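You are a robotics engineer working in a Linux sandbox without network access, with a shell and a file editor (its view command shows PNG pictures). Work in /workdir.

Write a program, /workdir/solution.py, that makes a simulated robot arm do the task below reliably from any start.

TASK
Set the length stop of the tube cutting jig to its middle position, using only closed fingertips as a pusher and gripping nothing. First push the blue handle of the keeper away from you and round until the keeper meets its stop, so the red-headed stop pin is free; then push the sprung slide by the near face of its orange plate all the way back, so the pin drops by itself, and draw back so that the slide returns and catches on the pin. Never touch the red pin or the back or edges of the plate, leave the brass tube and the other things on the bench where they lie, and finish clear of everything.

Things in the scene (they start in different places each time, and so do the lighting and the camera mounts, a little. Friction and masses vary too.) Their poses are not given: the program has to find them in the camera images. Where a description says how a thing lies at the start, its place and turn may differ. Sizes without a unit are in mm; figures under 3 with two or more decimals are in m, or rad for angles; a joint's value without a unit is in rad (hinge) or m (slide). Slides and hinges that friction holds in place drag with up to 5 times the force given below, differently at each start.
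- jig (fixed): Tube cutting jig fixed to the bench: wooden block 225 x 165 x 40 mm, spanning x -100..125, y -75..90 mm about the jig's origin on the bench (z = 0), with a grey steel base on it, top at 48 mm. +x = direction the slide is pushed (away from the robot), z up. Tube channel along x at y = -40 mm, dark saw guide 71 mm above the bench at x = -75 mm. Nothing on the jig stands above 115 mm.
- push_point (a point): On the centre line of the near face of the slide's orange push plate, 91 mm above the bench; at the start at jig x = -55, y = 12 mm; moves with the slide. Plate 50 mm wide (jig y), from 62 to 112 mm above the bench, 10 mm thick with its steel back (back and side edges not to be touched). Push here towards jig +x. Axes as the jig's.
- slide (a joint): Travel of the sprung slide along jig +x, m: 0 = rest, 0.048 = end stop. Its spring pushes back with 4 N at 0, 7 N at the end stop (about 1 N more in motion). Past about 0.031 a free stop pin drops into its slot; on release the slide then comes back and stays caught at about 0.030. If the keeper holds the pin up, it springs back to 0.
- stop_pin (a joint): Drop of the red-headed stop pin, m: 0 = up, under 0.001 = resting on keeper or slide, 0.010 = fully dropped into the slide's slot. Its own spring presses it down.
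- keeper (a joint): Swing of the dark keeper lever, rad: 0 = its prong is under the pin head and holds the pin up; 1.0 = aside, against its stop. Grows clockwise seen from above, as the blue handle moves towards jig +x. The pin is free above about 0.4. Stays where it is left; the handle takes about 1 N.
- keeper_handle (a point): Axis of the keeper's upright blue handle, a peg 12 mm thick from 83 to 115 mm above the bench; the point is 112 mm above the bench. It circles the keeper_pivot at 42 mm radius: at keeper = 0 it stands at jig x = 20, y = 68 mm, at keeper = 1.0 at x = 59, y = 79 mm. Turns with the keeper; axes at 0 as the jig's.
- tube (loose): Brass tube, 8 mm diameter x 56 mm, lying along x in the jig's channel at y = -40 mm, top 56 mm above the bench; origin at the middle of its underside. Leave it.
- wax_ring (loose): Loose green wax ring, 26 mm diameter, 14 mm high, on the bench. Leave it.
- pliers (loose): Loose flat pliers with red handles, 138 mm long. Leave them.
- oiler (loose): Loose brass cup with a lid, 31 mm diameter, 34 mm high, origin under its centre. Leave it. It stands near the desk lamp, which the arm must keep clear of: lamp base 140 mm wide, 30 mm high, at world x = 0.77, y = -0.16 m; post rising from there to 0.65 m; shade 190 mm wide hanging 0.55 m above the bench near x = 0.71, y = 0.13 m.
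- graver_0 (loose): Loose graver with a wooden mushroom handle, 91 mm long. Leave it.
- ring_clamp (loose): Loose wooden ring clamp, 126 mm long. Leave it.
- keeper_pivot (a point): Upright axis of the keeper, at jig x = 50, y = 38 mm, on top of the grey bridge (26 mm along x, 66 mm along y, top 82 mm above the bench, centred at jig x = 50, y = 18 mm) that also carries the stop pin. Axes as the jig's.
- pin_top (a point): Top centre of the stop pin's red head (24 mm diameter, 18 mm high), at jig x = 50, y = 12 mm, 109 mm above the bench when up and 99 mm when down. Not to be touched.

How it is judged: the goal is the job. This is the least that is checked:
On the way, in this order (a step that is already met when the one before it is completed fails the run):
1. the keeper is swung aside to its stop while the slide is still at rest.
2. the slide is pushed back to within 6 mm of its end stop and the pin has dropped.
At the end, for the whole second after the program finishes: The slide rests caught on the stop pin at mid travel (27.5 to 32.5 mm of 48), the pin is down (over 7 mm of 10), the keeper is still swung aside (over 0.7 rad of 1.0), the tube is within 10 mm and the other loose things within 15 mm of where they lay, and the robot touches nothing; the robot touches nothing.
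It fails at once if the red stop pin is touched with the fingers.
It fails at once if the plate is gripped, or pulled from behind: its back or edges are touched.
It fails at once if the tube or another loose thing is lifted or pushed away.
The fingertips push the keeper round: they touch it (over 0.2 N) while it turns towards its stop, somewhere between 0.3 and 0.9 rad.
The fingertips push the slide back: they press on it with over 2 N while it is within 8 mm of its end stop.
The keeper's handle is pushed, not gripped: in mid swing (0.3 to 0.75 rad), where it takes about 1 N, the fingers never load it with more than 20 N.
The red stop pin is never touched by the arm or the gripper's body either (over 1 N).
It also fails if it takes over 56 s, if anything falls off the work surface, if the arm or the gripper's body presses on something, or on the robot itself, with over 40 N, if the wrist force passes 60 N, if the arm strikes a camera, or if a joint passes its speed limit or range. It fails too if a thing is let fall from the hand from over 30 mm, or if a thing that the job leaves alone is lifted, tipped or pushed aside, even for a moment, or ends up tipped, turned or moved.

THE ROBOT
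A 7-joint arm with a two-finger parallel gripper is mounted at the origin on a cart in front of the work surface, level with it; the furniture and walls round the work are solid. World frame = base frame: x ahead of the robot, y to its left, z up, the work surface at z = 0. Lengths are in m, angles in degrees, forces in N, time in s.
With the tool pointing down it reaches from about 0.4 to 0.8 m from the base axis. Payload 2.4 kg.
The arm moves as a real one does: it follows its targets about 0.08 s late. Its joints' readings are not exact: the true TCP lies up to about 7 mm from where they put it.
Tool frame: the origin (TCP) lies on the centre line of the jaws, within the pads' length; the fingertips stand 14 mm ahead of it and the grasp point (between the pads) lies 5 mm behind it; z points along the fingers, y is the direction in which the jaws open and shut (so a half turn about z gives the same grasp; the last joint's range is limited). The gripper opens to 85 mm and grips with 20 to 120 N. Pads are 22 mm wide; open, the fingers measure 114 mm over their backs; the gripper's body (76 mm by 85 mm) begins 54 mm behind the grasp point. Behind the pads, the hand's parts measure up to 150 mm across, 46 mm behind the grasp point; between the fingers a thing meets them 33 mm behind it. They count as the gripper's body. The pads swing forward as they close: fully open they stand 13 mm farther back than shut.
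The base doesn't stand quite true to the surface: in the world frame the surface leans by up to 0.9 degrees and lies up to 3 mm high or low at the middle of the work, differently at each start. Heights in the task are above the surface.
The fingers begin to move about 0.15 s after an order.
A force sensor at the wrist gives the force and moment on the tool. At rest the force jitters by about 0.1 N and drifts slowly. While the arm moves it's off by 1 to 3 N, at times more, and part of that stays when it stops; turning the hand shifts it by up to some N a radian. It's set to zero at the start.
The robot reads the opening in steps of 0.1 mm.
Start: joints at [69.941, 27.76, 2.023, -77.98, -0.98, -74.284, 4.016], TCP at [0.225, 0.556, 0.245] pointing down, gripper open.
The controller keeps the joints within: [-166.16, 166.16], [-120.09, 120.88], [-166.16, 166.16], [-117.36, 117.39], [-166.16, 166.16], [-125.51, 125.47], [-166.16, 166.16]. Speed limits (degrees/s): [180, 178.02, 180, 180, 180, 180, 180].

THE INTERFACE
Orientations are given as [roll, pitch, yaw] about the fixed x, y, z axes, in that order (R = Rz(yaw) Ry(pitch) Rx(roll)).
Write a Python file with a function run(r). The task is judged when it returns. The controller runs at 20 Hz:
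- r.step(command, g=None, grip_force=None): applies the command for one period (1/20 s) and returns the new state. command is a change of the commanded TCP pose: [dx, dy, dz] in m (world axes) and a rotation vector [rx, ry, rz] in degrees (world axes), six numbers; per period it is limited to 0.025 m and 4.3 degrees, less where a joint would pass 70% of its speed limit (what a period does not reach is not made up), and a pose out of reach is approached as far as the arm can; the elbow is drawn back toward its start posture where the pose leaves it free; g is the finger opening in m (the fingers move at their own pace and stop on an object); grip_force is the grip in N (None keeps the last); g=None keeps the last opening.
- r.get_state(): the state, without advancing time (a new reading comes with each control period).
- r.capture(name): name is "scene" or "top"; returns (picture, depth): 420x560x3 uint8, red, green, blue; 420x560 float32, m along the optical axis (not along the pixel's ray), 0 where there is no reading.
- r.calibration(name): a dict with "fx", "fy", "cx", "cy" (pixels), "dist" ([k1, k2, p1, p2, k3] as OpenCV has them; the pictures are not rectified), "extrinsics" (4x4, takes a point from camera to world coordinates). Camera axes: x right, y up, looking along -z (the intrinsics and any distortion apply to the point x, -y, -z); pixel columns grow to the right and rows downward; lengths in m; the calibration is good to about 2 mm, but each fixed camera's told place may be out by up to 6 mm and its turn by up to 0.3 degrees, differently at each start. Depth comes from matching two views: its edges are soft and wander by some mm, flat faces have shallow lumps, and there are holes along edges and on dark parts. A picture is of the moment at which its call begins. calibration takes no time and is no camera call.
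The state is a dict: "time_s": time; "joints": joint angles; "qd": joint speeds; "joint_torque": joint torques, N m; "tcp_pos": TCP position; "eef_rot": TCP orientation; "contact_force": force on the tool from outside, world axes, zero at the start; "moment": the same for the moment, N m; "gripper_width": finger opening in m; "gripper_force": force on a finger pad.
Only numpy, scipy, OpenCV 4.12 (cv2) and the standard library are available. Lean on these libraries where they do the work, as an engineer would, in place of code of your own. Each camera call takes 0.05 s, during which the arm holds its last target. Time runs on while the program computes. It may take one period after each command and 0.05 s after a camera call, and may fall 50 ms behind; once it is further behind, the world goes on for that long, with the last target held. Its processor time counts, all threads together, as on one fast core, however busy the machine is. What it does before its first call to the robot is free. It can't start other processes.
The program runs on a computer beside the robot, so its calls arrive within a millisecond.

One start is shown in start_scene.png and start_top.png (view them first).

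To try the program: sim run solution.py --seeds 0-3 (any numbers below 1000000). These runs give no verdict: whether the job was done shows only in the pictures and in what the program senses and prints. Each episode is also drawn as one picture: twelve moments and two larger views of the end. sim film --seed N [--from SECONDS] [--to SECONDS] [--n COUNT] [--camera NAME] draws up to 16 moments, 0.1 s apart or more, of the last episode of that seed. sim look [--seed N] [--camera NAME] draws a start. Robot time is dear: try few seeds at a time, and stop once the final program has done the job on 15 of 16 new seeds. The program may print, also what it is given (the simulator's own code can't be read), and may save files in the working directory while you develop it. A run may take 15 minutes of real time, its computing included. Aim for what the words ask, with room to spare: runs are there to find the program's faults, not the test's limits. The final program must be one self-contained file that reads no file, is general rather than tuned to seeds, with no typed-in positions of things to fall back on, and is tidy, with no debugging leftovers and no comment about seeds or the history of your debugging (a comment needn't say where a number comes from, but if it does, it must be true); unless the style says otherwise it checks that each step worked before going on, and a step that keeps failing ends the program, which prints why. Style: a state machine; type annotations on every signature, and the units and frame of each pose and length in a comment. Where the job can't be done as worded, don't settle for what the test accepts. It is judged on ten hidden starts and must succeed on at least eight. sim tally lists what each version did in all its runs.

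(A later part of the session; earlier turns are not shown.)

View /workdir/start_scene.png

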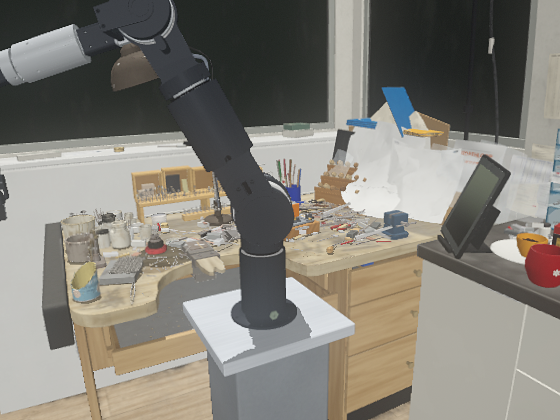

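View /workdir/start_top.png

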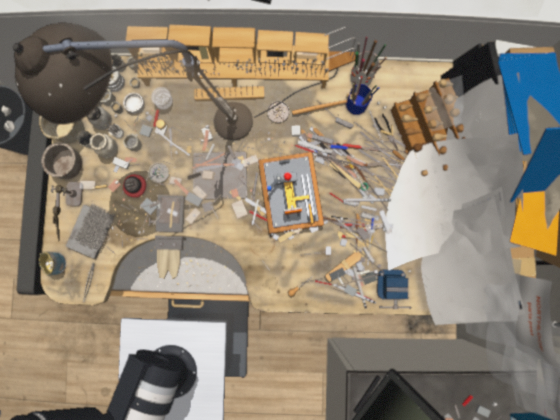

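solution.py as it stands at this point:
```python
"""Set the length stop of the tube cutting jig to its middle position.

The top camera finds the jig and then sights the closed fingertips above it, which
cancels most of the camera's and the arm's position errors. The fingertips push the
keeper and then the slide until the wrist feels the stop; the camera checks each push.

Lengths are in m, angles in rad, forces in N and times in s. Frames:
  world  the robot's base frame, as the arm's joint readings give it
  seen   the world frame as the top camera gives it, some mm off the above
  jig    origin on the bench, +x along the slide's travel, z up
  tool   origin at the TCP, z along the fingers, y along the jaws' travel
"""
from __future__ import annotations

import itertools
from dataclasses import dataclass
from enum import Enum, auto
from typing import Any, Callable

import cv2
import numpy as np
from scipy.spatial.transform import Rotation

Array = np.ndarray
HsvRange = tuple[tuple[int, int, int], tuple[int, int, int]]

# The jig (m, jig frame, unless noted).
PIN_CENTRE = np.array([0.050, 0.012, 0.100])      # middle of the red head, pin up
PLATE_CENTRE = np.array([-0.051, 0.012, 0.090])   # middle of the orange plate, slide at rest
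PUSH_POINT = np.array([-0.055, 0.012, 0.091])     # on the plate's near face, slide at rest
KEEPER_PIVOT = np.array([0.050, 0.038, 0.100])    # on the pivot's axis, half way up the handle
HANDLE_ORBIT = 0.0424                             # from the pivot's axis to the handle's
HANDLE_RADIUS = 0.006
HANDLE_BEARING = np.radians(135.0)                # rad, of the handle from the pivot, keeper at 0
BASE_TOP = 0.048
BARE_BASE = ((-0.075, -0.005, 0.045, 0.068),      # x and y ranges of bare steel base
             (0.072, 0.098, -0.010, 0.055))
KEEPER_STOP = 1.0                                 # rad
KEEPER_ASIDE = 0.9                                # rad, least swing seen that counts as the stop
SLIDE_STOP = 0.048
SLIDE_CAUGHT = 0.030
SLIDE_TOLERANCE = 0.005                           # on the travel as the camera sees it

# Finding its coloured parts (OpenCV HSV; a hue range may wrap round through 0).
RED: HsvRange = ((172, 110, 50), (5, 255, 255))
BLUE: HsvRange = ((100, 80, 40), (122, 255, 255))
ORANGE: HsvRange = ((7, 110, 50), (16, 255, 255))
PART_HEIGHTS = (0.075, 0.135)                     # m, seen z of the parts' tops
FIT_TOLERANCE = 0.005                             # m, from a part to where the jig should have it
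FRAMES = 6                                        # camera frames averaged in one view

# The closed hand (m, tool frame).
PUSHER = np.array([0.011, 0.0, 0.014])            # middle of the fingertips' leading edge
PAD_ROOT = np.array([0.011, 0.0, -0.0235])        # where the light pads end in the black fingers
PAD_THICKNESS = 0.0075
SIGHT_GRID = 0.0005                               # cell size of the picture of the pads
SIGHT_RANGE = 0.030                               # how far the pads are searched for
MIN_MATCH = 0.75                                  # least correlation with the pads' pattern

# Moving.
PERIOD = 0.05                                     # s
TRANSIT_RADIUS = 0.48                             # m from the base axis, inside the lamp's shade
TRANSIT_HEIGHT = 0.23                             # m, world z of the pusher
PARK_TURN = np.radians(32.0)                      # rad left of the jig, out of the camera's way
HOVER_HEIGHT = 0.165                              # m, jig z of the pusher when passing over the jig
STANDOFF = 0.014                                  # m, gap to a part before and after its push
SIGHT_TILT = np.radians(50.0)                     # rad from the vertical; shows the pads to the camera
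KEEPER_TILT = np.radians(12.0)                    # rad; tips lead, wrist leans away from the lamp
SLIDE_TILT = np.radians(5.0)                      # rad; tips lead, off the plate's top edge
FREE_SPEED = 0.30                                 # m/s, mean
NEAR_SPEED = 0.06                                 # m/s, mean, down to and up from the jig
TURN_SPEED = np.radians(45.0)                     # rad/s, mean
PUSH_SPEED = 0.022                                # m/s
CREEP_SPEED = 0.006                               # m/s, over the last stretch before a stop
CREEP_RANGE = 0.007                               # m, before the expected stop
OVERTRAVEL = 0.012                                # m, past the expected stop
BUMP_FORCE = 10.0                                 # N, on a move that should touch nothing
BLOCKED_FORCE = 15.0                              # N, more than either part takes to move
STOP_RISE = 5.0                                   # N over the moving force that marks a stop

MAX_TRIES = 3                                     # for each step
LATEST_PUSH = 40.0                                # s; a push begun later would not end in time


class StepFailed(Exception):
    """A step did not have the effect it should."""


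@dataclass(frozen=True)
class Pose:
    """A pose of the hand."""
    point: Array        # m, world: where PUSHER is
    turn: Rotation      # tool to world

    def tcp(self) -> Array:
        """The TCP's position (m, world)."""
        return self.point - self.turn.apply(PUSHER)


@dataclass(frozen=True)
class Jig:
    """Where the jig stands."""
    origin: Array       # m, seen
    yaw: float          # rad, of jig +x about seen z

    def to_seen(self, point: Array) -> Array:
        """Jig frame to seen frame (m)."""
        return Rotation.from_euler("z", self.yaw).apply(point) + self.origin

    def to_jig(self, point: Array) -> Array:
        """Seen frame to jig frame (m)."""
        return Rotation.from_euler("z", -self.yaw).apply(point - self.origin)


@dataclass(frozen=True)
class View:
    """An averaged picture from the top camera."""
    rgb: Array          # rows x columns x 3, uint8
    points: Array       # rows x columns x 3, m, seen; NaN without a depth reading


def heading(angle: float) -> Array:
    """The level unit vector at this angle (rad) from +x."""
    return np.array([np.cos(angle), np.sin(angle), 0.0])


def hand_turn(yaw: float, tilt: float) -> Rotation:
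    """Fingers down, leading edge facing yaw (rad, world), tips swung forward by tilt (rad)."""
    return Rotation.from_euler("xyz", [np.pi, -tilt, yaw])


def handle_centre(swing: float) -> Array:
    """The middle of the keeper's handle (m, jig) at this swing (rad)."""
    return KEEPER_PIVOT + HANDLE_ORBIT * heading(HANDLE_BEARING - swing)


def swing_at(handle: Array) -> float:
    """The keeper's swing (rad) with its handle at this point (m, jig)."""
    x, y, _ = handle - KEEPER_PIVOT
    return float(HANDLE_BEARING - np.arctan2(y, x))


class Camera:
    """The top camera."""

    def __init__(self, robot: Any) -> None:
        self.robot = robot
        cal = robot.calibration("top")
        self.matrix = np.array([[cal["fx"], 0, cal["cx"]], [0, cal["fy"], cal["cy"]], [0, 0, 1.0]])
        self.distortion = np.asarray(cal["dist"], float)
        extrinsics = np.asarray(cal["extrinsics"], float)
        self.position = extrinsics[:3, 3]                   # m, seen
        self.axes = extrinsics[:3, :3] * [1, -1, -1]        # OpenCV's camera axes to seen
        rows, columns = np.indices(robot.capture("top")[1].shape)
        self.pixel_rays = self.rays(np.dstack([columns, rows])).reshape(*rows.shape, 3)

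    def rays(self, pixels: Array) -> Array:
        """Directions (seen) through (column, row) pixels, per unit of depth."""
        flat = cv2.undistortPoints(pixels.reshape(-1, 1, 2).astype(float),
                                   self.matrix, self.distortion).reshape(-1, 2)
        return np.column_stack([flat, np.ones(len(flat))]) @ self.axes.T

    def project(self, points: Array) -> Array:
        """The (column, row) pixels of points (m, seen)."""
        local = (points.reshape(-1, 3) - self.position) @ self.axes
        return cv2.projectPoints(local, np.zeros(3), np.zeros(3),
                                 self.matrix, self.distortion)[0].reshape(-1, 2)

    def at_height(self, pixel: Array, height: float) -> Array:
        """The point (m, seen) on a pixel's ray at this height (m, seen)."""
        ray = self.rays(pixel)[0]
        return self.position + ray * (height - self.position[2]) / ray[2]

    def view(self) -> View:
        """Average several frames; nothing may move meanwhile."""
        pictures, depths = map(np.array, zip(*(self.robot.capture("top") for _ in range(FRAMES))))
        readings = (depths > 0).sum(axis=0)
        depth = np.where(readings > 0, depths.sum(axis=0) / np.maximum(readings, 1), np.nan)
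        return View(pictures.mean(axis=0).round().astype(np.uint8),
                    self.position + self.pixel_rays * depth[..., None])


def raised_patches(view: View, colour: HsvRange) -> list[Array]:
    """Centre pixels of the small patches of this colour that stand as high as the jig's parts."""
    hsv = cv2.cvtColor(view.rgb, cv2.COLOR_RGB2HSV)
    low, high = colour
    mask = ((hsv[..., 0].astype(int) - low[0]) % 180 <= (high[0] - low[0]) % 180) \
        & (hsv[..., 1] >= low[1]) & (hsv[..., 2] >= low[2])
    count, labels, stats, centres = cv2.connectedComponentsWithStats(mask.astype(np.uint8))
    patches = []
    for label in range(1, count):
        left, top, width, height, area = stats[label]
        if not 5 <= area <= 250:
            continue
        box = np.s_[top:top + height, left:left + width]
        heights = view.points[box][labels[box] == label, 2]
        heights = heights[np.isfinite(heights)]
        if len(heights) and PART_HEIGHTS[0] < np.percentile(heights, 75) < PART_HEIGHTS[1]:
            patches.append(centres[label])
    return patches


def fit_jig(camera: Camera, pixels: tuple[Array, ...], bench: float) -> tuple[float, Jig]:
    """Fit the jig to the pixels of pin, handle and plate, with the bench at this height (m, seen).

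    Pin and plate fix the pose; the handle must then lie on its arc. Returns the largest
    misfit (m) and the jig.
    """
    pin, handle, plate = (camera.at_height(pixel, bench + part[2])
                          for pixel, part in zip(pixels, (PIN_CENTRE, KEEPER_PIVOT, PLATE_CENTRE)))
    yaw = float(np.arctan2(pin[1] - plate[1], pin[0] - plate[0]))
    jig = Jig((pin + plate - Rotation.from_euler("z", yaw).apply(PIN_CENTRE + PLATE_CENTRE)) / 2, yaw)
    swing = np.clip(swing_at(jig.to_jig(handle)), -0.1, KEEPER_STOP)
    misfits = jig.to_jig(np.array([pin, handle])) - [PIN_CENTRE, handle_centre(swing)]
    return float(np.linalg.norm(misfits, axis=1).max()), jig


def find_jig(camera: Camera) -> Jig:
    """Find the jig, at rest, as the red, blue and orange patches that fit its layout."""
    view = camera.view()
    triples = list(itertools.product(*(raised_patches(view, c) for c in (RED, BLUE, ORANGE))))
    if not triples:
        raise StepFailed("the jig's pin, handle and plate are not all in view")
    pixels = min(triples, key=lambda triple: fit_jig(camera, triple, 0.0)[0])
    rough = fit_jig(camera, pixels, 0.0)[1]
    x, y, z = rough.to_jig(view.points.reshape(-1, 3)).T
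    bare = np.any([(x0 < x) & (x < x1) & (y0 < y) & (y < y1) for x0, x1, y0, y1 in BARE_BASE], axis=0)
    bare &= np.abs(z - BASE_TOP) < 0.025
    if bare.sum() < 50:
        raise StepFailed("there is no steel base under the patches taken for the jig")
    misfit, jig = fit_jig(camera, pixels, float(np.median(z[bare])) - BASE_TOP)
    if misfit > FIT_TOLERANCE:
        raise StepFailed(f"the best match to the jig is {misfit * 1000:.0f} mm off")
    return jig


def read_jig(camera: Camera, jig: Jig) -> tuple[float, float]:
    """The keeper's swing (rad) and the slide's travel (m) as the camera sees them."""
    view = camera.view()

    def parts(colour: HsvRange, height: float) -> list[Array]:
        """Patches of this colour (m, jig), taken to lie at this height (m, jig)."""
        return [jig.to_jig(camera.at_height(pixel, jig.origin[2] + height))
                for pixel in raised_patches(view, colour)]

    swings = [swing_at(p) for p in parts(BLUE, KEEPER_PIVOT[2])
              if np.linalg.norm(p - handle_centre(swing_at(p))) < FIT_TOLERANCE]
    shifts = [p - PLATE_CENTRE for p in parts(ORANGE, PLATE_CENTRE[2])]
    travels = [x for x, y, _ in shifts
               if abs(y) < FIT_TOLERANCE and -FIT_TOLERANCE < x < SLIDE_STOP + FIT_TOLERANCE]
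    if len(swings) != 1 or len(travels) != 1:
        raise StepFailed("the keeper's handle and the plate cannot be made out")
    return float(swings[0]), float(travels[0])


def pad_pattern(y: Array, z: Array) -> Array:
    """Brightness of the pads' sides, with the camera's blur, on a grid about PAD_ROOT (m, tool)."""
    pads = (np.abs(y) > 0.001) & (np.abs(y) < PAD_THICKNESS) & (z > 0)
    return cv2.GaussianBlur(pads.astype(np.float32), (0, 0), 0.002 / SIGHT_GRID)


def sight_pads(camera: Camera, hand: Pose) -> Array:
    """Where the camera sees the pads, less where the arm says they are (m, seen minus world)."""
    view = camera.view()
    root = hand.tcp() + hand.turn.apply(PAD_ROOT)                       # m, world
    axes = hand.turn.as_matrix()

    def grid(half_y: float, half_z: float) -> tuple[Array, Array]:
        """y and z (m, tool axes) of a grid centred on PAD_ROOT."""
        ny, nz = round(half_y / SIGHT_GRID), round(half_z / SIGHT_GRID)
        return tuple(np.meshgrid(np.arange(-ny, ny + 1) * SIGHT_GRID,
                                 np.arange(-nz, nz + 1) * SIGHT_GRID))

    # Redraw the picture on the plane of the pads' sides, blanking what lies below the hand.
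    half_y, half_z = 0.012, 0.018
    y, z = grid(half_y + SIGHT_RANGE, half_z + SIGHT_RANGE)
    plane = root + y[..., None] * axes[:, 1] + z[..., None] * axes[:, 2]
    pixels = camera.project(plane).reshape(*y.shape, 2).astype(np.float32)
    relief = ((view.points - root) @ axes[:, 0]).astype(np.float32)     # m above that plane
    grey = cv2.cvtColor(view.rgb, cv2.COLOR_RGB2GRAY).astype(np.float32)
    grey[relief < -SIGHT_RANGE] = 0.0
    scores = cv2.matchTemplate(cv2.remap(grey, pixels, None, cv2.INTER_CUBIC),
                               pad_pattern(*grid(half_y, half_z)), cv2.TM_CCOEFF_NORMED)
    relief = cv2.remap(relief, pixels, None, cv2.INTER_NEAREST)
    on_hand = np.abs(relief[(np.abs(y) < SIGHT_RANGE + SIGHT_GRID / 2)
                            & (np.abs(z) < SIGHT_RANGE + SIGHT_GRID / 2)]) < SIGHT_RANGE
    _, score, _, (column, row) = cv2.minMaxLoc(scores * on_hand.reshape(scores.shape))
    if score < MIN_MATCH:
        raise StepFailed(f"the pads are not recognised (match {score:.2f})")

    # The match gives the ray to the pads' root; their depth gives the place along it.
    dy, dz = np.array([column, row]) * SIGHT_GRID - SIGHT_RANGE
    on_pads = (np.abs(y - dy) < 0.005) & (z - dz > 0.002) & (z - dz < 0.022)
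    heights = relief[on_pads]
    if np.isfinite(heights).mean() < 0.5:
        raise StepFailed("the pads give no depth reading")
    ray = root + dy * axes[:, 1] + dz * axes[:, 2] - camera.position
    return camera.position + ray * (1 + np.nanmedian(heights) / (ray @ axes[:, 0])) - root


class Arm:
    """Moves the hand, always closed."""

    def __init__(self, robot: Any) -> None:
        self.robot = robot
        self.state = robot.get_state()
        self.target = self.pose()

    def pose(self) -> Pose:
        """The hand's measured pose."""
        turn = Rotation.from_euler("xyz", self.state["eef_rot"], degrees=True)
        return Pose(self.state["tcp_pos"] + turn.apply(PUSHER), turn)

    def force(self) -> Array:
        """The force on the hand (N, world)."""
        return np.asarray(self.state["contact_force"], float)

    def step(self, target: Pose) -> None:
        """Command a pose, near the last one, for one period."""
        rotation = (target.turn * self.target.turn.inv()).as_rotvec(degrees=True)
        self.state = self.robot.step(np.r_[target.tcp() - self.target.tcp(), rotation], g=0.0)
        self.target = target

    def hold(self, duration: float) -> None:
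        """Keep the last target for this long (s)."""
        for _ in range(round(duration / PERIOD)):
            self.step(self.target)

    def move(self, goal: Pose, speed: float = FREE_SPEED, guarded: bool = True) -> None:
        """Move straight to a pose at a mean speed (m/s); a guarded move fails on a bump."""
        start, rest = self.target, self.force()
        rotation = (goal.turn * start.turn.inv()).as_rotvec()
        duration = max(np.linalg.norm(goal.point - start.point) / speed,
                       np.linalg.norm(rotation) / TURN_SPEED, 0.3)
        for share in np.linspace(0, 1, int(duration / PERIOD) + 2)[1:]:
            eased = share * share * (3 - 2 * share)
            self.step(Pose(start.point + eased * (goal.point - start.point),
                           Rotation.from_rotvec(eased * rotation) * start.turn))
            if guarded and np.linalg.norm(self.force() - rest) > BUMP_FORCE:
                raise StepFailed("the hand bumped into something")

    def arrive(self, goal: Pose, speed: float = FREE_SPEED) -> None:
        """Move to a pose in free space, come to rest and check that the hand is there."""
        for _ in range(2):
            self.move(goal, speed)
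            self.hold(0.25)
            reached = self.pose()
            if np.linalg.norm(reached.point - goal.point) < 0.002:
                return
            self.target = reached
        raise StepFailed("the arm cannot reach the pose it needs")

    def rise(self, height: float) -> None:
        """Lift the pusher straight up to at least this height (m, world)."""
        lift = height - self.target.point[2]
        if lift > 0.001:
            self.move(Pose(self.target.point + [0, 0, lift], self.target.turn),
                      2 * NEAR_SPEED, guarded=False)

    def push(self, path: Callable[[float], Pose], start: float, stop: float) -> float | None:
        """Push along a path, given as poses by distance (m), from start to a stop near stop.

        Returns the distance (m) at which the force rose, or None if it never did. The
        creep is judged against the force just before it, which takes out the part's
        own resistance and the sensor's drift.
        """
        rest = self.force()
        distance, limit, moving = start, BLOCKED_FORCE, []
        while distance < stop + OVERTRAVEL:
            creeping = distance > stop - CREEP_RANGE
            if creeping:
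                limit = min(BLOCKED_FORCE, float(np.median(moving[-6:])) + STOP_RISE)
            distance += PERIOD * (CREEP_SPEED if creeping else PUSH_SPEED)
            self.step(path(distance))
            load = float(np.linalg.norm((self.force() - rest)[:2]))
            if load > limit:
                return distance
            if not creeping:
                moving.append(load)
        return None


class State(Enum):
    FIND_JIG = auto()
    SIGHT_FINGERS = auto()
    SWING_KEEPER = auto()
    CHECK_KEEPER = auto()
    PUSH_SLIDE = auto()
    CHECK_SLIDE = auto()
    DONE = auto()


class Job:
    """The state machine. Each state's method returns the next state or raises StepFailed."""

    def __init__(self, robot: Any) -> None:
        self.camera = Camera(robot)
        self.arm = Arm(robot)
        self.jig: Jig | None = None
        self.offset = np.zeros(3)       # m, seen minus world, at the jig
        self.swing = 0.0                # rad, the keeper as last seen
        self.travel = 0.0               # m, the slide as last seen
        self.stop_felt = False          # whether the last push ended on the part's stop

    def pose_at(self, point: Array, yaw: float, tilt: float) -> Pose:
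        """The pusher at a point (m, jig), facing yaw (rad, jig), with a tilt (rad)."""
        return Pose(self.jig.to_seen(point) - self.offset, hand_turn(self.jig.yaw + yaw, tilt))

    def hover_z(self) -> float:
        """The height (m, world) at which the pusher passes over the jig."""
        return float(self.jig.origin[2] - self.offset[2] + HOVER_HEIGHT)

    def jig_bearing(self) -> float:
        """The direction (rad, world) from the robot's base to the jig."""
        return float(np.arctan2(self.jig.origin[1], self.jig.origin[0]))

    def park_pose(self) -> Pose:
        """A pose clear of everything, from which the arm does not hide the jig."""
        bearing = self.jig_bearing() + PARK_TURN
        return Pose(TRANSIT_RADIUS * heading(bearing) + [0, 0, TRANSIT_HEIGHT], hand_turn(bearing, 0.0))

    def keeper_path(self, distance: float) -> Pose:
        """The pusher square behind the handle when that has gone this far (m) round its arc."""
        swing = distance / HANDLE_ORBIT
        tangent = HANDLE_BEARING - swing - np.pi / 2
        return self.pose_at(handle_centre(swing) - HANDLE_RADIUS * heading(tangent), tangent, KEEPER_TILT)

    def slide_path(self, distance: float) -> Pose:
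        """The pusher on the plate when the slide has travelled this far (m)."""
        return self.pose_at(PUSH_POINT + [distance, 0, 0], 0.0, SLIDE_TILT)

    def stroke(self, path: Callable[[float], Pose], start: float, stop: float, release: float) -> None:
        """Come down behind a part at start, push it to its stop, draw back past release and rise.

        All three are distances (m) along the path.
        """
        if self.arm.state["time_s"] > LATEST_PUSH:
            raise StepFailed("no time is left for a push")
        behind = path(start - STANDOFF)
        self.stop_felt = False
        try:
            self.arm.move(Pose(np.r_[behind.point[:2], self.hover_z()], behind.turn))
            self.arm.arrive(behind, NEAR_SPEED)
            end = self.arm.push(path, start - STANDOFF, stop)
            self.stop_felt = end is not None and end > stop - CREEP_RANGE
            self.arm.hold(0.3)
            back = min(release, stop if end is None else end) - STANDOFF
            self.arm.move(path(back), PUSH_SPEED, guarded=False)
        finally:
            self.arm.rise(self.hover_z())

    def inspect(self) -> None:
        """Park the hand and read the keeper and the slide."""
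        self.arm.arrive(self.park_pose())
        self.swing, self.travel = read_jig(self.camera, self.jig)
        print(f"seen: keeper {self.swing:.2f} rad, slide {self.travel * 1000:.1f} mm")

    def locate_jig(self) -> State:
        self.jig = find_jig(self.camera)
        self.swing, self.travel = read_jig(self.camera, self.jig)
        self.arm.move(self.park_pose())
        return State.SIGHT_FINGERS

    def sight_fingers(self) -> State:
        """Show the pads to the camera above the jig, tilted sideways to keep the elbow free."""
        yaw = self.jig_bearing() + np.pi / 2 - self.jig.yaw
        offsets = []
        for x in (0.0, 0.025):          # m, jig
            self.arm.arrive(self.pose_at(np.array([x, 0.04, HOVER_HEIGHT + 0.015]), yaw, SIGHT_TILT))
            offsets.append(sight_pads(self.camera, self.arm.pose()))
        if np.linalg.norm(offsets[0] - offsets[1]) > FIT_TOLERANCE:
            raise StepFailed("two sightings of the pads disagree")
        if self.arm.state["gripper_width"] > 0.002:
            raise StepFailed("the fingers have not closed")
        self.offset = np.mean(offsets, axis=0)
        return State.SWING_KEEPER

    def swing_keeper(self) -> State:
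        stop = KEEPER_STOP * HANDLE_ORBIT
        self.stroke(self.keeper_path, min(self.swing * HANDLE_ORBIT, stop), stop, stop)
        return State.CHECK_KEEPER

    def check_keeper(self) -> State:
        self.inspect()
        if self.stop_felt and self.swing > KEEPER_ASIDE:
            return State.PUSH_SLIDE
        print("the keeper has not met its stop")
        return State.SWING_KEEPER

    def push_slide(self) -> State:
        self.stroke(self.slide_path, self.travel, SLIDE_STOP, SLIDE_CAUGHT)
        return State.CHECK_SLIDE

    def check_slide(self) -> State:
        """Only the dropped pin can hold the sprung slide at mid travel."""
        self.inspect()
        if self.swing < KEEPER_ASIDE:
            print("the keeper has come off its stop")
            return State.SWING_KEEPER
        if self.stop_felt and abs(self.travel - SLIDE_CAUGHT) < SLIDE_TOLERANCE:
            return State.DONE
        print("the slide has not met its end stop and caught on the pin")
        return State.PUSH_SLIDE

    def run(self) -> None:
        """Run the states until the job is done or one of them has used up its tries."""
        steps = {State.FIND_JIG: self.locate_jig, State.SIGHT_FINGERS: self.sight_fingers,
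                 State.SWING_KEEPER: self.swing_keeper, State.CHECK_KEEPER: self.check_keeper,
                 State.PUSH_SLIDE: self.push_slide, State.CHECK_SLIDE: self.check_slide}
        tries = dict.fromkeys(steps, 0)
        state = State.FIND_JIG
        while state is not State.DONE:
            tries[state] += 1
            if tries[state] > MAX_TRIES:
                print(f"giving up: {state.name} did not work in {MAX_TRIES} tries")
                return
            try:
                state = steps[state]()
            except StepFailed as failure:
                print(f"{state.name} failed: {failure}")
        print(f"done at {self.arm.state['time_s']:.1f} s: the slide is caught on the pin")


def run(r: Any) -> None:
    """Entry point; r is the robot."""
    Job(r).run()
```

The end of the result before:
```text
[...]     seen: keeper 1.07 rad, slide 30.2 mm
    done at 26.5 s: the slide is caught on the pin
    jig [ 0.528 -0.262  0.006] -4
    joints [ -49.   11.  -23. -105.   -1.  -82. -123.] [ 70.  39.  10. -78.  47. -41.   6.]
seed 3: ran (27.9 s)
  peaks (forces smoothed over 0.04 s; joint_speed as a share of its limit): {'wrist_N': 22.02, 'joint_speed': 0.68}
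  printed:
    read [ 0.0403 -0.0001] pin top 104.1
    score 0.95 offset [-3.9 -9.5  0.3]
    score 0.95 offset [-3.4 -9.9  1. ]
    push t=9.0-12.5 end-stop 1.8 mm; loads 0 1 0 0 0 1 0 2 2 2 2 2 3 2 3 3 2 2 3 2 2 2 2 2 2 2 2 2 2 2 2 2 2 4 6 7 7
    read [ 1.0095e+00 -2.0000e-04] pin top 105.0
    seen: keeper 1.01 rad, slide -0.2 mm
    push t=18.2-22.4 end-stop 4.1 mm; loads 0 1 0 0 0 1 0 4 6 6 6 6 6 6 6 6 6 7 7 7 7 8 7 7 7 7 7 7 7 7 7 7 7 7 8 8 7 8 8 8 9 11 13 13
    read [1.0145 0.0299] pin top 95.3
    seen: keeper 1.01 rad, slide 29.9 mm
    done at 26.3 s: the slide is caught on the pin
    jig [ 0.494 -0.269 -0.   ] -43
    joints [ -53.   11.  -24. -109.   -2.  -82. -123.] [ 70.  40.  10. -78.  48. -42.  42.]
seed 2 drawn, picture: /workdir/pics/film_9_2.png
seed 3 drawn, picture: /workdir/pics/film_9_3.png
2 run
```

```bash
cd /workdir; cat > lg.py <<'E'
import pickle,glob,os,sys,numpy as np
from scipy.spatial.transform import Rotation as Ro
for f in sorted(glob.glob('data/r*.pkl'),key=os.path.getmtime)[-int(sys.argv[1]):]:
    d=pickle.load(open(f,'rb'));o,y=d['jig'];R=Ro.from_euler('z',-y);print(f,y)
    for i,(s,t,p) in enumerate(d['log']):
        F=R.apply(s['contact_force'])
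        if np.linalg.norm(F)>float(sys.argv[2]): print(round(s['time_s'],2),(R.apply(t+d['off']-o)*1000).round(1),(R.apply(p+d['off']-o)*1000).round(1),F.round(1),s['gripper_width'],round(s['gripper_force'],1))
E
python3 lg.py 2 8.5
```

View /workdir/pics/film_9_2.png

```text
data/r3730103.pkl -0.7551804268133228
12.6 [ 55.   80.5 100. ] [53.6 79.8 98.8] [-9.1  0.6  3.2] 0.0 4.6
12.65 [ 55.   80.5 100. ] [53.7 79.9 98.5] [-10.3   0.2   5.8] 0.0 5.3
12.7 [ 55.   80.5 100. ] [53.8 80.  98.6] [-11.4  -0.5   5.8] 0.0 5.7
12.75 [ 55.   80.5 100. ] [53.8 80.  98.7] [-11.6  -1.    4.7] 0.0 5.8
12.8 [ 55.   80.5 100. ] [53.8 79.9 98.6] [-11.4  -0.5   4.8] 0.0 5.7
12.85 [ 54.8  80.5 100. ] [53.8 79.9 98.6] [-10.6  -0.4   4.8] 0.0 5.3
12.9 [ 54.2  80.5 100. ] [53.7 79.9 98.7] [-9.7 -0.   4.3] 0.0 4.9
12.95 [ 53.3  80.4 100. ] [53.7 79.9 98.7] [-8.3  0.   4.1] 0.0 4.3
19.75 [-34.  12.  91.] [-36.9  11.5  90.2] [-6.  -0.5  6. ] 0.0 3.1
19.9 [-30.7  12.   91. ] [-33.6  11.5  90.2] [-6.4 -0.2  6.2] 0.0 3.2
19.95 [-29.6  12.   91. ] [-32.5  11.5  90.2] [-6.6 -0.5  6.1] 0.0 3.3
20.0 [-28.5  12.   91. ] [-31.4  11.6  90.2] [-6.7 -0.2  6.4] 0.0 3.3
20.05 [-27.4  12.   91. ] [-30.3  11.6  90.2] [-6.7 -0.3  6.3] 0.0 3.3
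20.1 [-26.3  12.   91. ] [-29.3  11.6  90.2] [-6.4 -0.3  6. ] 0.0 3.4
20.15 [-25.2  12.   91. ] [-28.2  11.6  90.2] [-6.7 -0.6  6.2] 0.0 3.4
20.2 [-24.1  12.   91. ] [-27.1  11.6  90.2] [-6.7 -0.2  6.3] 0.0 3.4
20.25 [-23.  12.  91.] [-26.   11.7  90.2] [-6.6 -0.3  6.5] 0.0 3.5
20.3 [-21.9  12.   91. ] [-24.9  11.7  90.2] [-7.2  0.   6.4] 0.0 3.5
20.35 [-20.8  12.   91. ] [-23.8  11.7  90.2] [-7.  -0.2  5.9] 0.0 3.3
20.4 [-19.7  12.   91. ] [-22.7  11.7  90.2] [-6.7 -0.2  6.1] 0.0 3.4
20.45 [-18.6  12.   91. ] [-21.6  11.7  90.2] [-6.6 -0.2  6.4] 0.0 3.4
20.5 [-17.5  12.   91. ] [-20.5  11.7  90.2] [-6.8 -0.   6.7] 0.0 3.4
20.55 [-16.4  12.   91. ] [-19.4  11.8  90.2] [-6.5  0.   6.8] 0.0 3.5
20.6 [-15.3  12.   91. ] [-18.3  11.8  90.2] [-6.8  0.1  6.8] 0.0 3.5
20.65 [-14.2  12.   91. ] [-17.2  11.8  90.2] [-6.9  0.1  6.8] 0.0 3.5
20.7 [-13.1  12.   91. ] [-16.1  11.8  90.2] [-7.1 -0.3  6.9] 0.0 3.6
20.75 [-12.8  12.   91. ] [-15.1  11.8  90.3] [-6.9 -0.2  7.1] 0.0 3.6
20.8 [-12.5  12.   91. ] [-14.3  11.9  90.3] [-6.7  0.1  7. ] 0.0 3.5
20.85 [-12.2  12.   91. ] [-13.9  11.8  90.2] [-6.7  0.2  6.9] 0.0 3.5
20.9 [-11.9  12.   91. ] [-13.7  11.8  90.2] [-6.8  0.3  6.7] 0.0 3.5
20.95 [-11.6  12.   91. ] [-13.5  11.9  90.2] [-6.8  0.4  6.8] 0.0 3.5
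21.0 [-11.3  12.   91. ] [-13.2  11.9  90.2] [-7.   0.4  6.6] 0.0 3.5
21.05 [-11.  12.  91.] [-12.9  11.9  90.2] [-6.9  0.2  6.5] 0.0 3.5
21.1 [-10.7  12.   91. ] [-12.7  11.9  90.2] [-7.   0.2  6.7] 0.0 3.5
21.15 [-10.4  12.   91. ] [-12.4  11.9  90.2] [-7.   0.2  6.7] 0.0 3.5
21.2 [-10.1  12.   91. ] [-12.1  11.9  90.2] [-6.9  0.4  6.7] 0.0 3.6
21.25 [-9.8 12.  91. ] [-11.8  11.9  90.2] [-7.   0.2  6.7] 0.0 3.6
21.3 [-9.5 12.  91. ] [-11.5  11.9  90.2] [-7.   0.2  6.8] 0.0 3.6
21.35 [-9.2 12.  91. ] [-11.2  11.9  90.2] [-7.1  0.2  6.7] 0.0 3.6
21.4 [-8.9 12.  91. ] [-10.9  11.9  90.2] [-7.   0.2  7. ] 0.0 3.6
21.45 [-8.6 12.  91. ] [-10.6  11.9  90.2] [-7.1  0.3  6.9] 0.0 3.6
21.5 [-8.3 12.  91. ] [-10.3  11.9  90.2] [-7.1  0.4  6.9] 0.0 3.6
21.55 [-8. 12. 91.] [-10.   11.9  90.2] [-7.2  0.2  6.8] 0.0 3.6
21.6 [-7.7 12.  91. ] [-9.7 11.9 90.2] [-7.2  0.2  7. ] 0.0 3.6
21.65 [-7.4 12.  91. ] [-9.4 11.9 90.2] [-7.1  0.2  6.8] 0.0 3.6
21.7 [-7.1 12.  91. ] [-9.1 11.9 90.2] [-7.1  0.4  7.1] 0.0 3.6
21.75 [-6.8 12.  91. ] [-8.8 11.9 90.2] [-7.3  0.3  7.1] 0.0 3.7
21.8 [-6.5 12.  91. ] [-8.5 11.9 90.2] [-7.   0.2  7. ] 0.0 3.7
21.85 [-6.2 12.  91. ] [-8.2 11.9 90.2] [-7.   0.5  7.1] 0.0 3.7
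21.9 [-5.9 12.  91. ] [-7.9 11.9 90.2] [-7.2  0.5  7. ] 0.0 3.7
21.95 [-5.6 12.  91. ] [-7.6 11.9 90.3] [-7.3  0.3  7.1] 0.0 3.7
22.0 [-5.3 12.  91. ] [-7.3 12.  90.3] [-7.2  0.5  6.9] 0.0 3.7
22.05 [-5. 12. 91.] [-7.  12.  90.3] [-7.2  0.5  6.9] 0.0 3.7
22.1 [-4.7 12.  91. ] [-6.7 12.  90.3] [-7.3  0.4  7.1] 0.0 3.7
22.15 [-4.4 12.  91. ] [-6.4 12.  90.3] [-7.2  0.3  7. ] 0.0 3.7
22.2 [-4.1 12.  91. ] [-6.2 12.  90.3] [-8.3  0.5  7.7] 0.0 4.2
22.25 [-3.8 12.  91. ] [-6.1 12.  90.2] [-9.2  0.6  9. ] 0.0 4.6
22.3 [-3.5 12.  91. ] [-6.1 12.  90.2] [-10.1   0.5   9.9] 0.0 5.1
22.35 [-3.2 12.  91. ] [-6.1 12.  90.2] [-11.2   0.6  10.9] 0.0 5.6
22.4 [-2.9 12.  91. ] [-6.1 12.  90.2] [-12.2   0.5  11.7] 0.0 6.1
22.45 [-2.9 12.  91. ] [-6.1 12.  90.2] [-13.    0.4  12.7] 0.0 6.5
22.5 [-2.9 12.  91. ] [-6.1 12.  90.2] [-13.2   0.5  13. ] 0.0 6.7
22.55 [-2.9 12.  91. ] [-6.1 12.  90.1] [-13.5   0.4  14. ] 0.0 6.9
22.6 [-2.9 12.  91. ] [-6.1 12.  90.1] [-13.9   0.3  14.1] 0.0 7.0
22.65 [-2.9 12.  91. ] [-6.1 12.  90.1] [-13.9   0.3  14.2] 0.0 7.1
22.7 [-2.9 12.  91. ] [-6.1 12.  90.1] [-14.3   0.2  14.9] 0.0 7.2
22.75 [-3. 12. 91.] [-6.1 12.  90. ] [-14.5   0.3  14.9] -0.0 7.3
22.8 [-3.3 12.  91. ] [-6. 12. 90.] [-14.7   0.   15.6] -0.0 7.5
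22.85 [-3.7 12.  91. ] [-6. 12. 90.] [-15.3  -0.2  16.1] 0.0 7.7
22.9 [-4.3 12.  91. ] [-6.1 12.  90. ] [-12.3  -0.2  12.4] -0.0 6.2
22.95 [-5.1 12.  91. ] [-6.1 12.  90. ] [-9.9  0.  10.5] -0.0 5.1
23.0 [-6. 12. 91.] [-6.2 12.  89.9] [-7.1  0.4  7.2] -0.0 3.7
23.05 [-7.1 12.  91. ] [-6.4 11.9 89.9] [-6.1  1.4  6.1] -0.0 3.3
23.1 [-8.2 12.  91. ] [-7.2 11.8 89.8] [-6.3  2.   5.3] 0.0 3.2
data/r3732482.pkl -0.0732485141758219
11.95 [ 55.9  80.4 100. ] [54.3 79.6 99. ] [-8.5  2.8 -0.2] 0.0 4.3
12.0 [ 55.9  80.4 100. ] [54.4 79.6 98.9] [-9.2  3.   0.1] 0.0 4.7
12.05 [ 55.9  80.4 100. ] [54.4 79.7 98.9] [-10.1   1.6   0.4] 0.0 5.0
12.1 [ 55.9  80.4 100. ] [54.5 79.8 98.8] [-11.3   1.4   1.7] 0.0 5.5
12.15 [ 55.9  80.4 100. ] [54.6 79.8 98.6] [-12.5   1.8   3.7] 0.0 6.2
12.2 [ 55.9  80.4 100. ] [54.7 79.8 98.6] [-13.5   1.7   3.5] 0.0 6.6
12.25 [ 55.9  80.4 100. ] [54.7 79.8 98.7] [-13.3   1.8   3.1] 0.0 6.6
12.3 [ 55.8  80.4 100. ] [54.6 79.8 98.7] [-12.5   1.5   3.2] 0.0 6.1
12.35 [ 55.2  80.4 100. ] [54.6 79.8 98.7] [-10.9   1.1   2.8] 0.0 5.3
12.4 [ 54.4  80.3 100. ] [54.5 79.8 98.7] [-10.    1.1   2.1] 0.0 4.8
19.05 [-35.9  12.   91. ] [-39.5  11.2  90.2] [-6.9  0.9  5. ] -0.0 3.1
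19.1 [-34.8  12.   91. ] [-38.4  11.2  90.2] [-6.7  0.9  5.1] -0.0 3.1
19.15 [-33.7  12.   91. ] [-37.4  11.2  90.2] [-6.7  0.9  5.4] -0.0 3.2
19.2 [-32.6  12.   91. ] [-36.3  11.2  90.2] [-7.1  0.9  5.4] -0.0 3.2
19.25 [-31.5  12.   91. ] [-35.2  11.2  90.2] [-7.   0.9  5.5] -0.0 3.2
19.3 [-30.4  12.   91. ] [-34.1  11.2  90.2] [-6.9  1.   5.5] -0.0 3.3
19.35 [-29.3  12.   91. ] [-33.   11.2  90.2] [-7.2  0.9  5.5] -0.0 3.3
19.4 [-28.2  12.   91. ] [-32.   11.2  90.2] [-7.2  1.1  5.4] -0.0 3.3
19.45 [-27.1  12.   91. ] [-30.9  11.2  90.2] [-7.2  1.2  5.5] -0.0 3.4
19.5 [-26.  12.  91.] [-29.8  11.2  90.2] [-7.1  1.1  5.5] -0.0 3.4
19.55 [-24.9  12.   91. ] [-28.7  11.2  90.2] [-7.3  1.2  5.6] -0.0 3.4
19.6 [-23.8  12.   91. ] [-27.7  11.2  90.2] [-7.5  1.   5.7] -0.0 3.5
19.65 [-22.7  12.   91. ] [-26.6  11.2  90.2] [-7.3  1.1  5.8] -0.0 3.5
19.7 [-21.6  12.   91. ] [-25.5  11.2  90.2] [-7.6  1.1  5.8] -0.0 3.5
19.75 [-20.5  12.   91. ] [-24.4  11.2  90.2] [-7.7  1.2  6. ] -0.0 3.5
19.8 [-19.4  12.   91. ] [-23.2  11.2  90.2] [-7.1  1.1  5.7] -0.0 3.4
19.85 [-18.3  12.   91. ] [-22.1  11.2  90.2] [-7.4  0.8  5.5] -0.0 3.4
19.9 [-17.2  12.   91. ] [-21.   11.2  90.2] [-7.7  1.3  5.7] -0.0 3.4
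19.95 [-16.1  12.   91. ] [-19.9  11.2  90.2] [-7.1  1.3  5.5] -0.0 3.4
20.0 [-15.  12.  91.] [-18.8  11.2  90.2] [-7.5  0.9  5.8] -0.0 3.5
20.05 [-13.9  12.   91. ] [-17.8  11.2  90.2] [-7.6  1.1  6. ] -0.0 3.5
20.1 [-13.6  12.   91. ] [-16.7  11.2  90.2] [-7.5  1.2  5.9] -0.0 3.5
20.15 [-13.3  12.   91. ] [-15.9  11.2  90.2] [-7.2  1.2  5.9] -0.0 3.5
20.2 [-13.  12.  91.] [-15.5  11.2  90.2] [-7.4  1.3  6.1] -0.0 3.4
20.25 [-12.7  12.   91. ] [-15.3  11.2  90.2] [-7.3  1.2  6. ] -0.0 3.5
20.3 [-12.4  12.   91. ] [-15.1  11.2  90.2] [-7.5  1.1  5.8] -0.0 3.5
20.35 [-12.1  12.   91. ] [-14.8  11.2  90.2] [-7.5  1.1  5.7] -0.0 3.5
20.4 [-11.8  12.   91. ] [-14.6  11.2  90.2] [-7.4  1.2  5.7] -0.0 3.5
20.45 [-11.5  12.   91. ] [-14.3  11.2  90.2] [-7.5  1.2  5.9] -0.0 3.5
20.5 [-11.2  12.   91. ] [-14.   11.2  90.2] [-7.5  1.3  5.8] -0.0 3.5
20.55 [-10.9  12.   91. ] [-13.7  11.2  90.2] [-7.5  1.1  5.8] -0.0 3.5
20.6 [-10.6  12.   91. ] [-13.4  11.2  90.2] [-7.5  1.3  5.8] -0.0 3.5
20.65 [-10.3  12.   91. ] [-13.1  11.2  90.2] [-7.6  1.3  5.9] -0.0 3.5
20.7 [-10.  12.  91.] [-12.8  11.2  90.2] [-7.5  1.4  5.8] -0.0 3.5
20.75 [-9.7 12.  91. ] [-12.5  11.2  90.2] [-7.6  1.3  5.9] -0.0 3.6
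20.8 [-9.4 12.  91. ] [-12.2  11.2  90.2] [-7.6  1.2  6. ] -0.0 3.6
20.85 [-9.1 12.  91. ] [-11.9  11.2  90.2] [-7.7  1.1  6. ] -0.0 3.6
20.9 [-8.8 12.  91. ] [-11.6  11.2  90.2] [-7.8  1.   6.1] -0.0 3.6
20.95 [-8.5 12.  91. ] [-11.3  11.2  90.2] [-7.6  1.2  6. ] -0.0 3.6
21.0 [-8.2 12.  91. ] [-11.   11.2  90.2] [-7.6  1.3  6. ] -0.0 3.6
21.05 [-7.9 12.  91. ] [-10.7  11.2  90.2] [-7.7  1.5  6.2] -0.0 3.6
21.1 [-7.6 12.  91. ] [-10.4  11.2  90.2] [-7.6  1.5  6. ] -0.0 3.6
21.15 [-7.3 12.  91. ] [-10.1  11.2  90.2] [-7.9  1.2  6. ] -0.0 3.6
21.2 [-7. 12. 91.] [-9.8 11.2 90.2] [-8.   1.3  6.1] -0.0 3.6
21.25 [-6.7 12.  91. ] [-9.5 11.2 90.2] [-7.9  1.4  6. ] -0.0 3.6
21.3 [-6.4 12.  91. ] [-9.3 11.2 90.2] [-7.9  1.5  6. ] -0.0 3.7
21.35 [-6.1 12.  91. ] [-9.  11.2 90.2] [-7.8  1.4  6.2] -0.0 3.7
21.4 [-5.8 12.  91. ] [-8.7 11.2 90.2] [-7.8  1.3  6. ] -0.0 3.7
21.45 [-5.5 12.  91. ] [-8.4 11.2 90.2] [-7.9  1.2  6.1] -0.0 3.7
21.5 [-5.2 12.  91. ] [-8.1 11.2 90.2] [-7.7  1.4  6.2] -0.0 3.7
21.55 [-4.9 12.  91. ] [-7.8 11.2 90.2] [-7.8  1.3  6.1] -0.0 3.7
21.6 [-4.6 12.  91. ] [-7.5 11.2 90.2] [-8.   1.2  6.3] -0.0 3.7
21.65 [-4.3 12.  91. ] [-7.2 11.2 90.2] [-8.1  1.2  6.3] -0.0 3.7
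21.7 [-4. 12. 91.] [-6.9 11.2 90.2] [-8.   1.2  6.5] -0.0 3.7
21.75 [-3.7 12.  91. ] [-6.6 11.2 90.2] [-8.1  1.2  6.3] -0.0 3.7
21.8 [-3.4 12.  91. ] [-6.5 11.2 90.2] [-9.   1.2  7.2] -0.0 4.3
21.85 [-3.1 12.  91. ] [-6.4 11.1 90.2] [-9.8  1.5  8.1] -0.0 4.7
21.9 [-2.8 12.  91. ] [-6.4 11.1 90.2] [-10.6   1.7   8.7] -0.0 5.1
21.95 [-2.5 12.  91. ] [-6.4 11.1 90.1] [-11.4   1.9   9.5] -0.0 5.5
22.0 [-2.2 12.  91. ] [-6.4 11.1 90.1] [-12.2   2.1  10.3] -0.0 5.9
22.05 [-1.9 12.  91. ] [-6.4 11.1 90.1] [-12.9   2.2  11. ] -0.0 6.3
22.1 [-1.9 12.  91. ] [-6.4 11.1 90.1] [-13.8   2.5  11.7] -0.0 6.7
22.15 [-1.9 12.  91. ] [-6.4 11.1 90.1] [-14.    2.7  12. ] -0.0 6.8
22.2 [-1.9 12.  91. ] [-6.4 11.1 90.1] [-14.2   2.8  12.5] -0.0 6.9
22.25 [-1.9 12.  91. ] [-6.4 11.1 90.1] [-14.3   2.9  13. ] -0.0 7.0
22.3 [-1.9 12.  91. ] [-6.4 11.1 90.1] [-14.4   3.1  13.6] -0.0 7.0
22.35 [-1.9 12.  91. ] [-6.4 11.1 90.1] [-14.7   3.1  14. ] -0.0 7.1
22.4 [-2. 12. 91.] [-6.4 11.1 90.1] [-14.9   3.2  14.5] -0.0 7.2
22.45 [-2.3 12.  91. ] [-6.4 11.1 90. ] [-15.1   3.6  15.1] -0.0 7.4
22.5 [-2.7 12.  91. ] [-6.4 11.1 90. ] [-15.5   3.8  15.6] -0.0 7.5
22.55 [-3.3 12.  91. ] [-6.4 11.1 90.1] [-14.8   4.   14.4] -0.0 7.3
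22.6 [-4.1 12.  91. ] [-6.4 11.1 90.1] [-11.7   2.8  11.8] -0.0 5.7
22.65 [-5. 12. 91.] [-6.5 11.1 90.1] [-9.8  2.7 10.2] -0.0 4.7
22.7 [-6. 12. 91.] [-6.5 11.1 90.1] [-7.   2.2  7.3] -0.0 3.3
22.75 [-7.1 12.  91. ] [-7.  11.1 90. ] [-6.9  1.6  7.2] -0.0 3.2
22.8 [-8.3 12.  91. ] [-7.9 11.1 90. ] [-6.9  1.   7.3] -0.0 3.2
22.85 [-9.7 12.  91. ] [-9.  11.1 90. ] [-6.7  0.8  6.9] -0.0 3.1
22.9 [-11.1  12.   91. ] [-10.2  11.1  90. ] [-6.6  0.1  6.8] -0.0 3.1
22.95 [-12.5  12.   91. ] [-11.4  11.2  90. ] [-6.5 -0.2  6.4] -0.0 3.1
23.0 [-14.  12.  91.] [-12.7  11.2  90. ] [-6.7 -1.   6.5] -0.0 3.0
23.05 [-15.6  12.   91. ] [-14.   11.2  90. ] [-6.5 -1.3  6. ] -0.0 2.9
23.1 [-17.2  12.   91. ] [-15.5  11.2  90. ] [-6.1 -0.7  6.2] -0.0 2.9
23.15 [-18.8  12.   91. ] [-17.2  11.2  90. ] [-6.1 -0.9  6.6] -0.0 2.8
```

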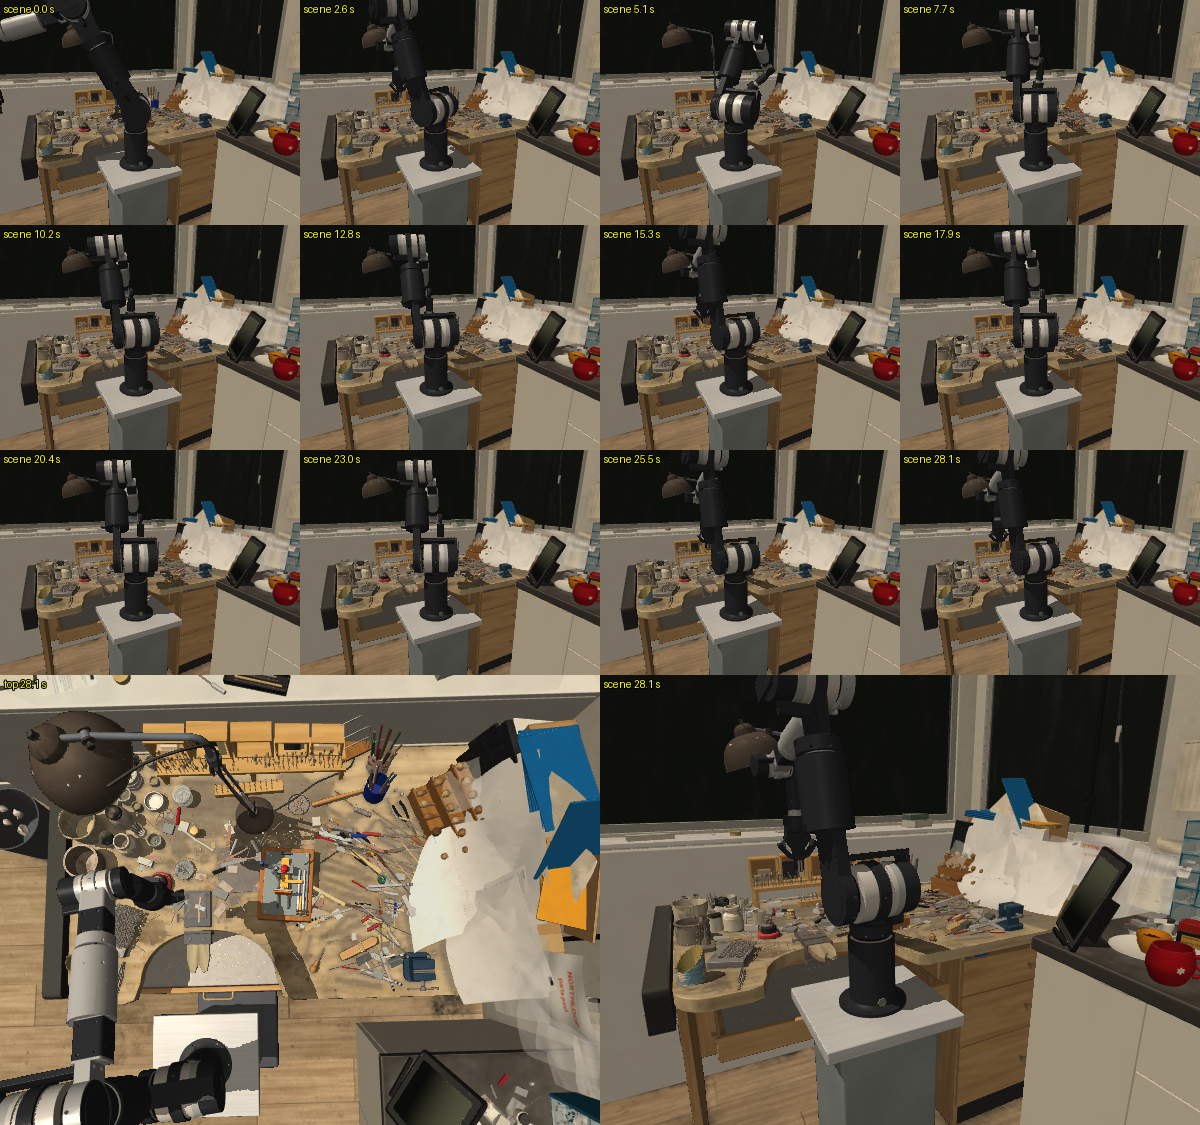

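```bash
cd /workdir; python3 - <<'E'
import pickle,glob,numpy as np
for f in glob.glob('data/r*.pkl'):
    d=pickle.load(open(f,'rb'));print(f)
    for s,t,p in d['log'][::2]:
        if abs(s['qd']).max()>80: print(round(s['time_s'],2),s['qd'].round(),s['joints'].round(),round(np.linalg.norm(t-p)*1000))
E
```

```text
data/r3732482.pkl
3.1 [-44.  -8.   5. -15.  32.  25. -90.] [  18.   14.  -20. -101.   12.  -60.  -21.] 16
3.2 [ -55.   -3.    7.  -10.   46.   19. -112.] [  13.   13.  -20. -102.   16.  -58.  -31.] 18
3.3 [ -60.    4.    6.   -3.   55.    6. -121.] [   8.   13.  -19. -103.   21.  -57.  -44.] 19
3.4 [ -63.   13.    8.    2.   57.   -6. -122.] [   1.   14.  -18. -103.   26.  -57.  -56.] 22
3.5 [ -67.   20.   12.   11.   56.  -20. -122.] [  -5.   15.  -17. -102.   32.  -58.  -69.] 25
3.6 [ -72.   28.   17.   18.   50.  -33. -118.] [ -12.   18.  -16. -101.   38.  -61.  -81.] 26
3.7 [ -71.   33.   24.   24.   36.  -38. -100.] [-19.  21. -14. -98.  42. -64. -93.] 25
data/r3730103.pkl
3.2 [ -50.   -6.    7.  -13.   39.   23. -101.] [  14.   13.  -20. -102.   14.  -59.  -26.] 17
3.3 [ -60.    1.    8.   -8.   52.   14. -118.] [   9.   13.  -20. -103.   18.  -57.  -37.] 18
3.4 [ -62.    8.    8.    0.   57.   -0. -122.] [   3.   13.  -19. -103.   24.  -56.  -50.] 21
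3.5 [ -65.   16.   11.    6.   57.  -13. -122.] [  -4.   15.  -18. -103.   29.  -57.  -62.] 23
3.6 [ -69.   24.   14.   14.   54.  -26. -122.] [ -10.   17.  -17. -102.   35.  -59.  -75.] 26
3.7 [ -73.   31.   22.   21.   43.  -35. -111.] [ -17.   20.  -15. -100.   40.  -62.  -87.] 26
3.8 [-66.  34.  25.  26.  29. -39. -91.] [-24.  23. -13. -98.  44. -66. -98.] 25
7.1 [ 45. -15. -21. -13. -37.  31.  83.] [-36.  27.   0. -92.  32. -60. -87.] 4
7.2 [ 45.  -9. -21.  -7. -42.  22.  85.] [-32.  26.  -2. -93.  28. -57. -78.] 3
```

```bash
cd /workdir; python3 - <<'E'
s=open('solution.py').read()
def rep(a,b):
    global s
    assert s.count(a)==1,a
    s=s.replace(a,b)
rep("TURN_SPEED = np.radians(45.0)","TURN_SPEED = np.radians(32.0)")
rep("            self.arm.hold(0.3)\n","")
rep("inside the lamp's shade","short of the lamp's shade")
rep("a guarded move fails on a bump.","a guarded move backs out of a bump.")
rep('''                raise StepFailed("the hand bumped''','''                self.move(start, speed, guarded=False)
                raise StepFailed("the hand bumped''')
rep('''    def locate_jig(self) -> State:
''','''    def locate_jig(self) -> State:
        """Find the jig and how its parts stand, then bring the hand round beside it."""
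''')
rep('''    def swing_keeper(self) -> State:
''','''    def swing_keeper(self) -> State:
        """Push the handle round its arc to the keeper's stop."""
''')
rep('''    def check_keeper(self) -> State:
''','''    def check_keeper(self) -> State:
        """The stop must have been felt, and the handle must be seen there."""
''')
rep('''    def push_slide(self) -> State:
''','''    def push_slide(self) -> State:
        """Push the plate to the end stop and let it follow the fingertips back onto the pin."""
''')
open('solution.py','w').write(s)
E
sim run solution.py --seeds 100-105
```

```text
seed 100: ran (28.5 s)
  peaks (forces smoothed over 0.04 s; joint_speed as a share of its limit): {'wrist_N': 14.52, 'joint_speed': 0.53}
  printed:
    seen: keeper 1.10 rad, slide 0.1 mm
    seen: keeper 1.10 rad, slide 30.3 mm
    done at 26.9 s: the slide is caught on the pin
seed 101: ran (28.95 s)
  peaks (forces smoothed over 0.04 s; joint_speed as a share of its limit): {'wrist_N': 19.92, 'joint_speed': 0.55}
  printed:
    seen: keeper 1.05 rad, slide 0.1 mm
    seen: keeper 1.05 rad, slide 30.2 mm
    done at 27.4 s: the slide is caught on the pin
seed 102: ran (27.3 s)
  peaks (forces smoothed over 0.04 s; joint_speed as a share of its limit): {'wrist_N': 17.95, 'joint_speed': 0.55}
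  printed:
    seen: keeper 1.05 rad, slide -0.2 mm
    seen: keeper 1.05 rad, slide 30.2 mm
    done at 25.7 s: the slide is caught on the pin
seed 103: ran (27.65 s)
  peaks (forces smoothed over 0.04 s; joint_speed as a share of its limit): {'wrist_N': 17.59, 'joint_speed': 0.57}
  printed:
    seen: keeper 1.05 rad, slide -0.2 mm
    seen: keeper 1.05 rad, slide 29.8 mm
    done at 26.1 s: the slide is caught on the pin
seed 104: ran (27.6 s)
  peaks (forces smoothed over 0.04 s; joint_speed as a share of its limit): {'wrist_N': 16.75, 'joint_speed': 0.54}
  printed:
    seen: keeper 1.05 rad, slide -0.1 mm
    seen: keeper 1.05 rad, slide 30.0 mm
    done at 26.0 s: the slide is caught on the pin
seed 105: ran (28.65 s)
  peaks (forces smoothed over 0.04 s; joint_speed as a share of its limit): {'wrist_N': 14.65, 'joint_speed': 0.52}
  printed:
    seen: keeper 1.11 rad, slide 0.9 mm
    seen: keeper 1.12 rad, slide 30.8 mm
    done at 27.1 s: the slide is caught on the pin
seed 100 drawn, picture: /workdir/pics/film_15_100.png
seed 101 drawn, picture: /workdir/pics/film_15_101.png
seed 102 drawn, picture: /workdir/pics/film_15_102.png
seed 103 drawn, picture: /workdir/pics/film_15_103.png
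seed 104 drawn, picture: /workdir/pics/film_15_104.png
seed 105 drawn, picture: /workdir/pics/film_15_105.png
6 run
```

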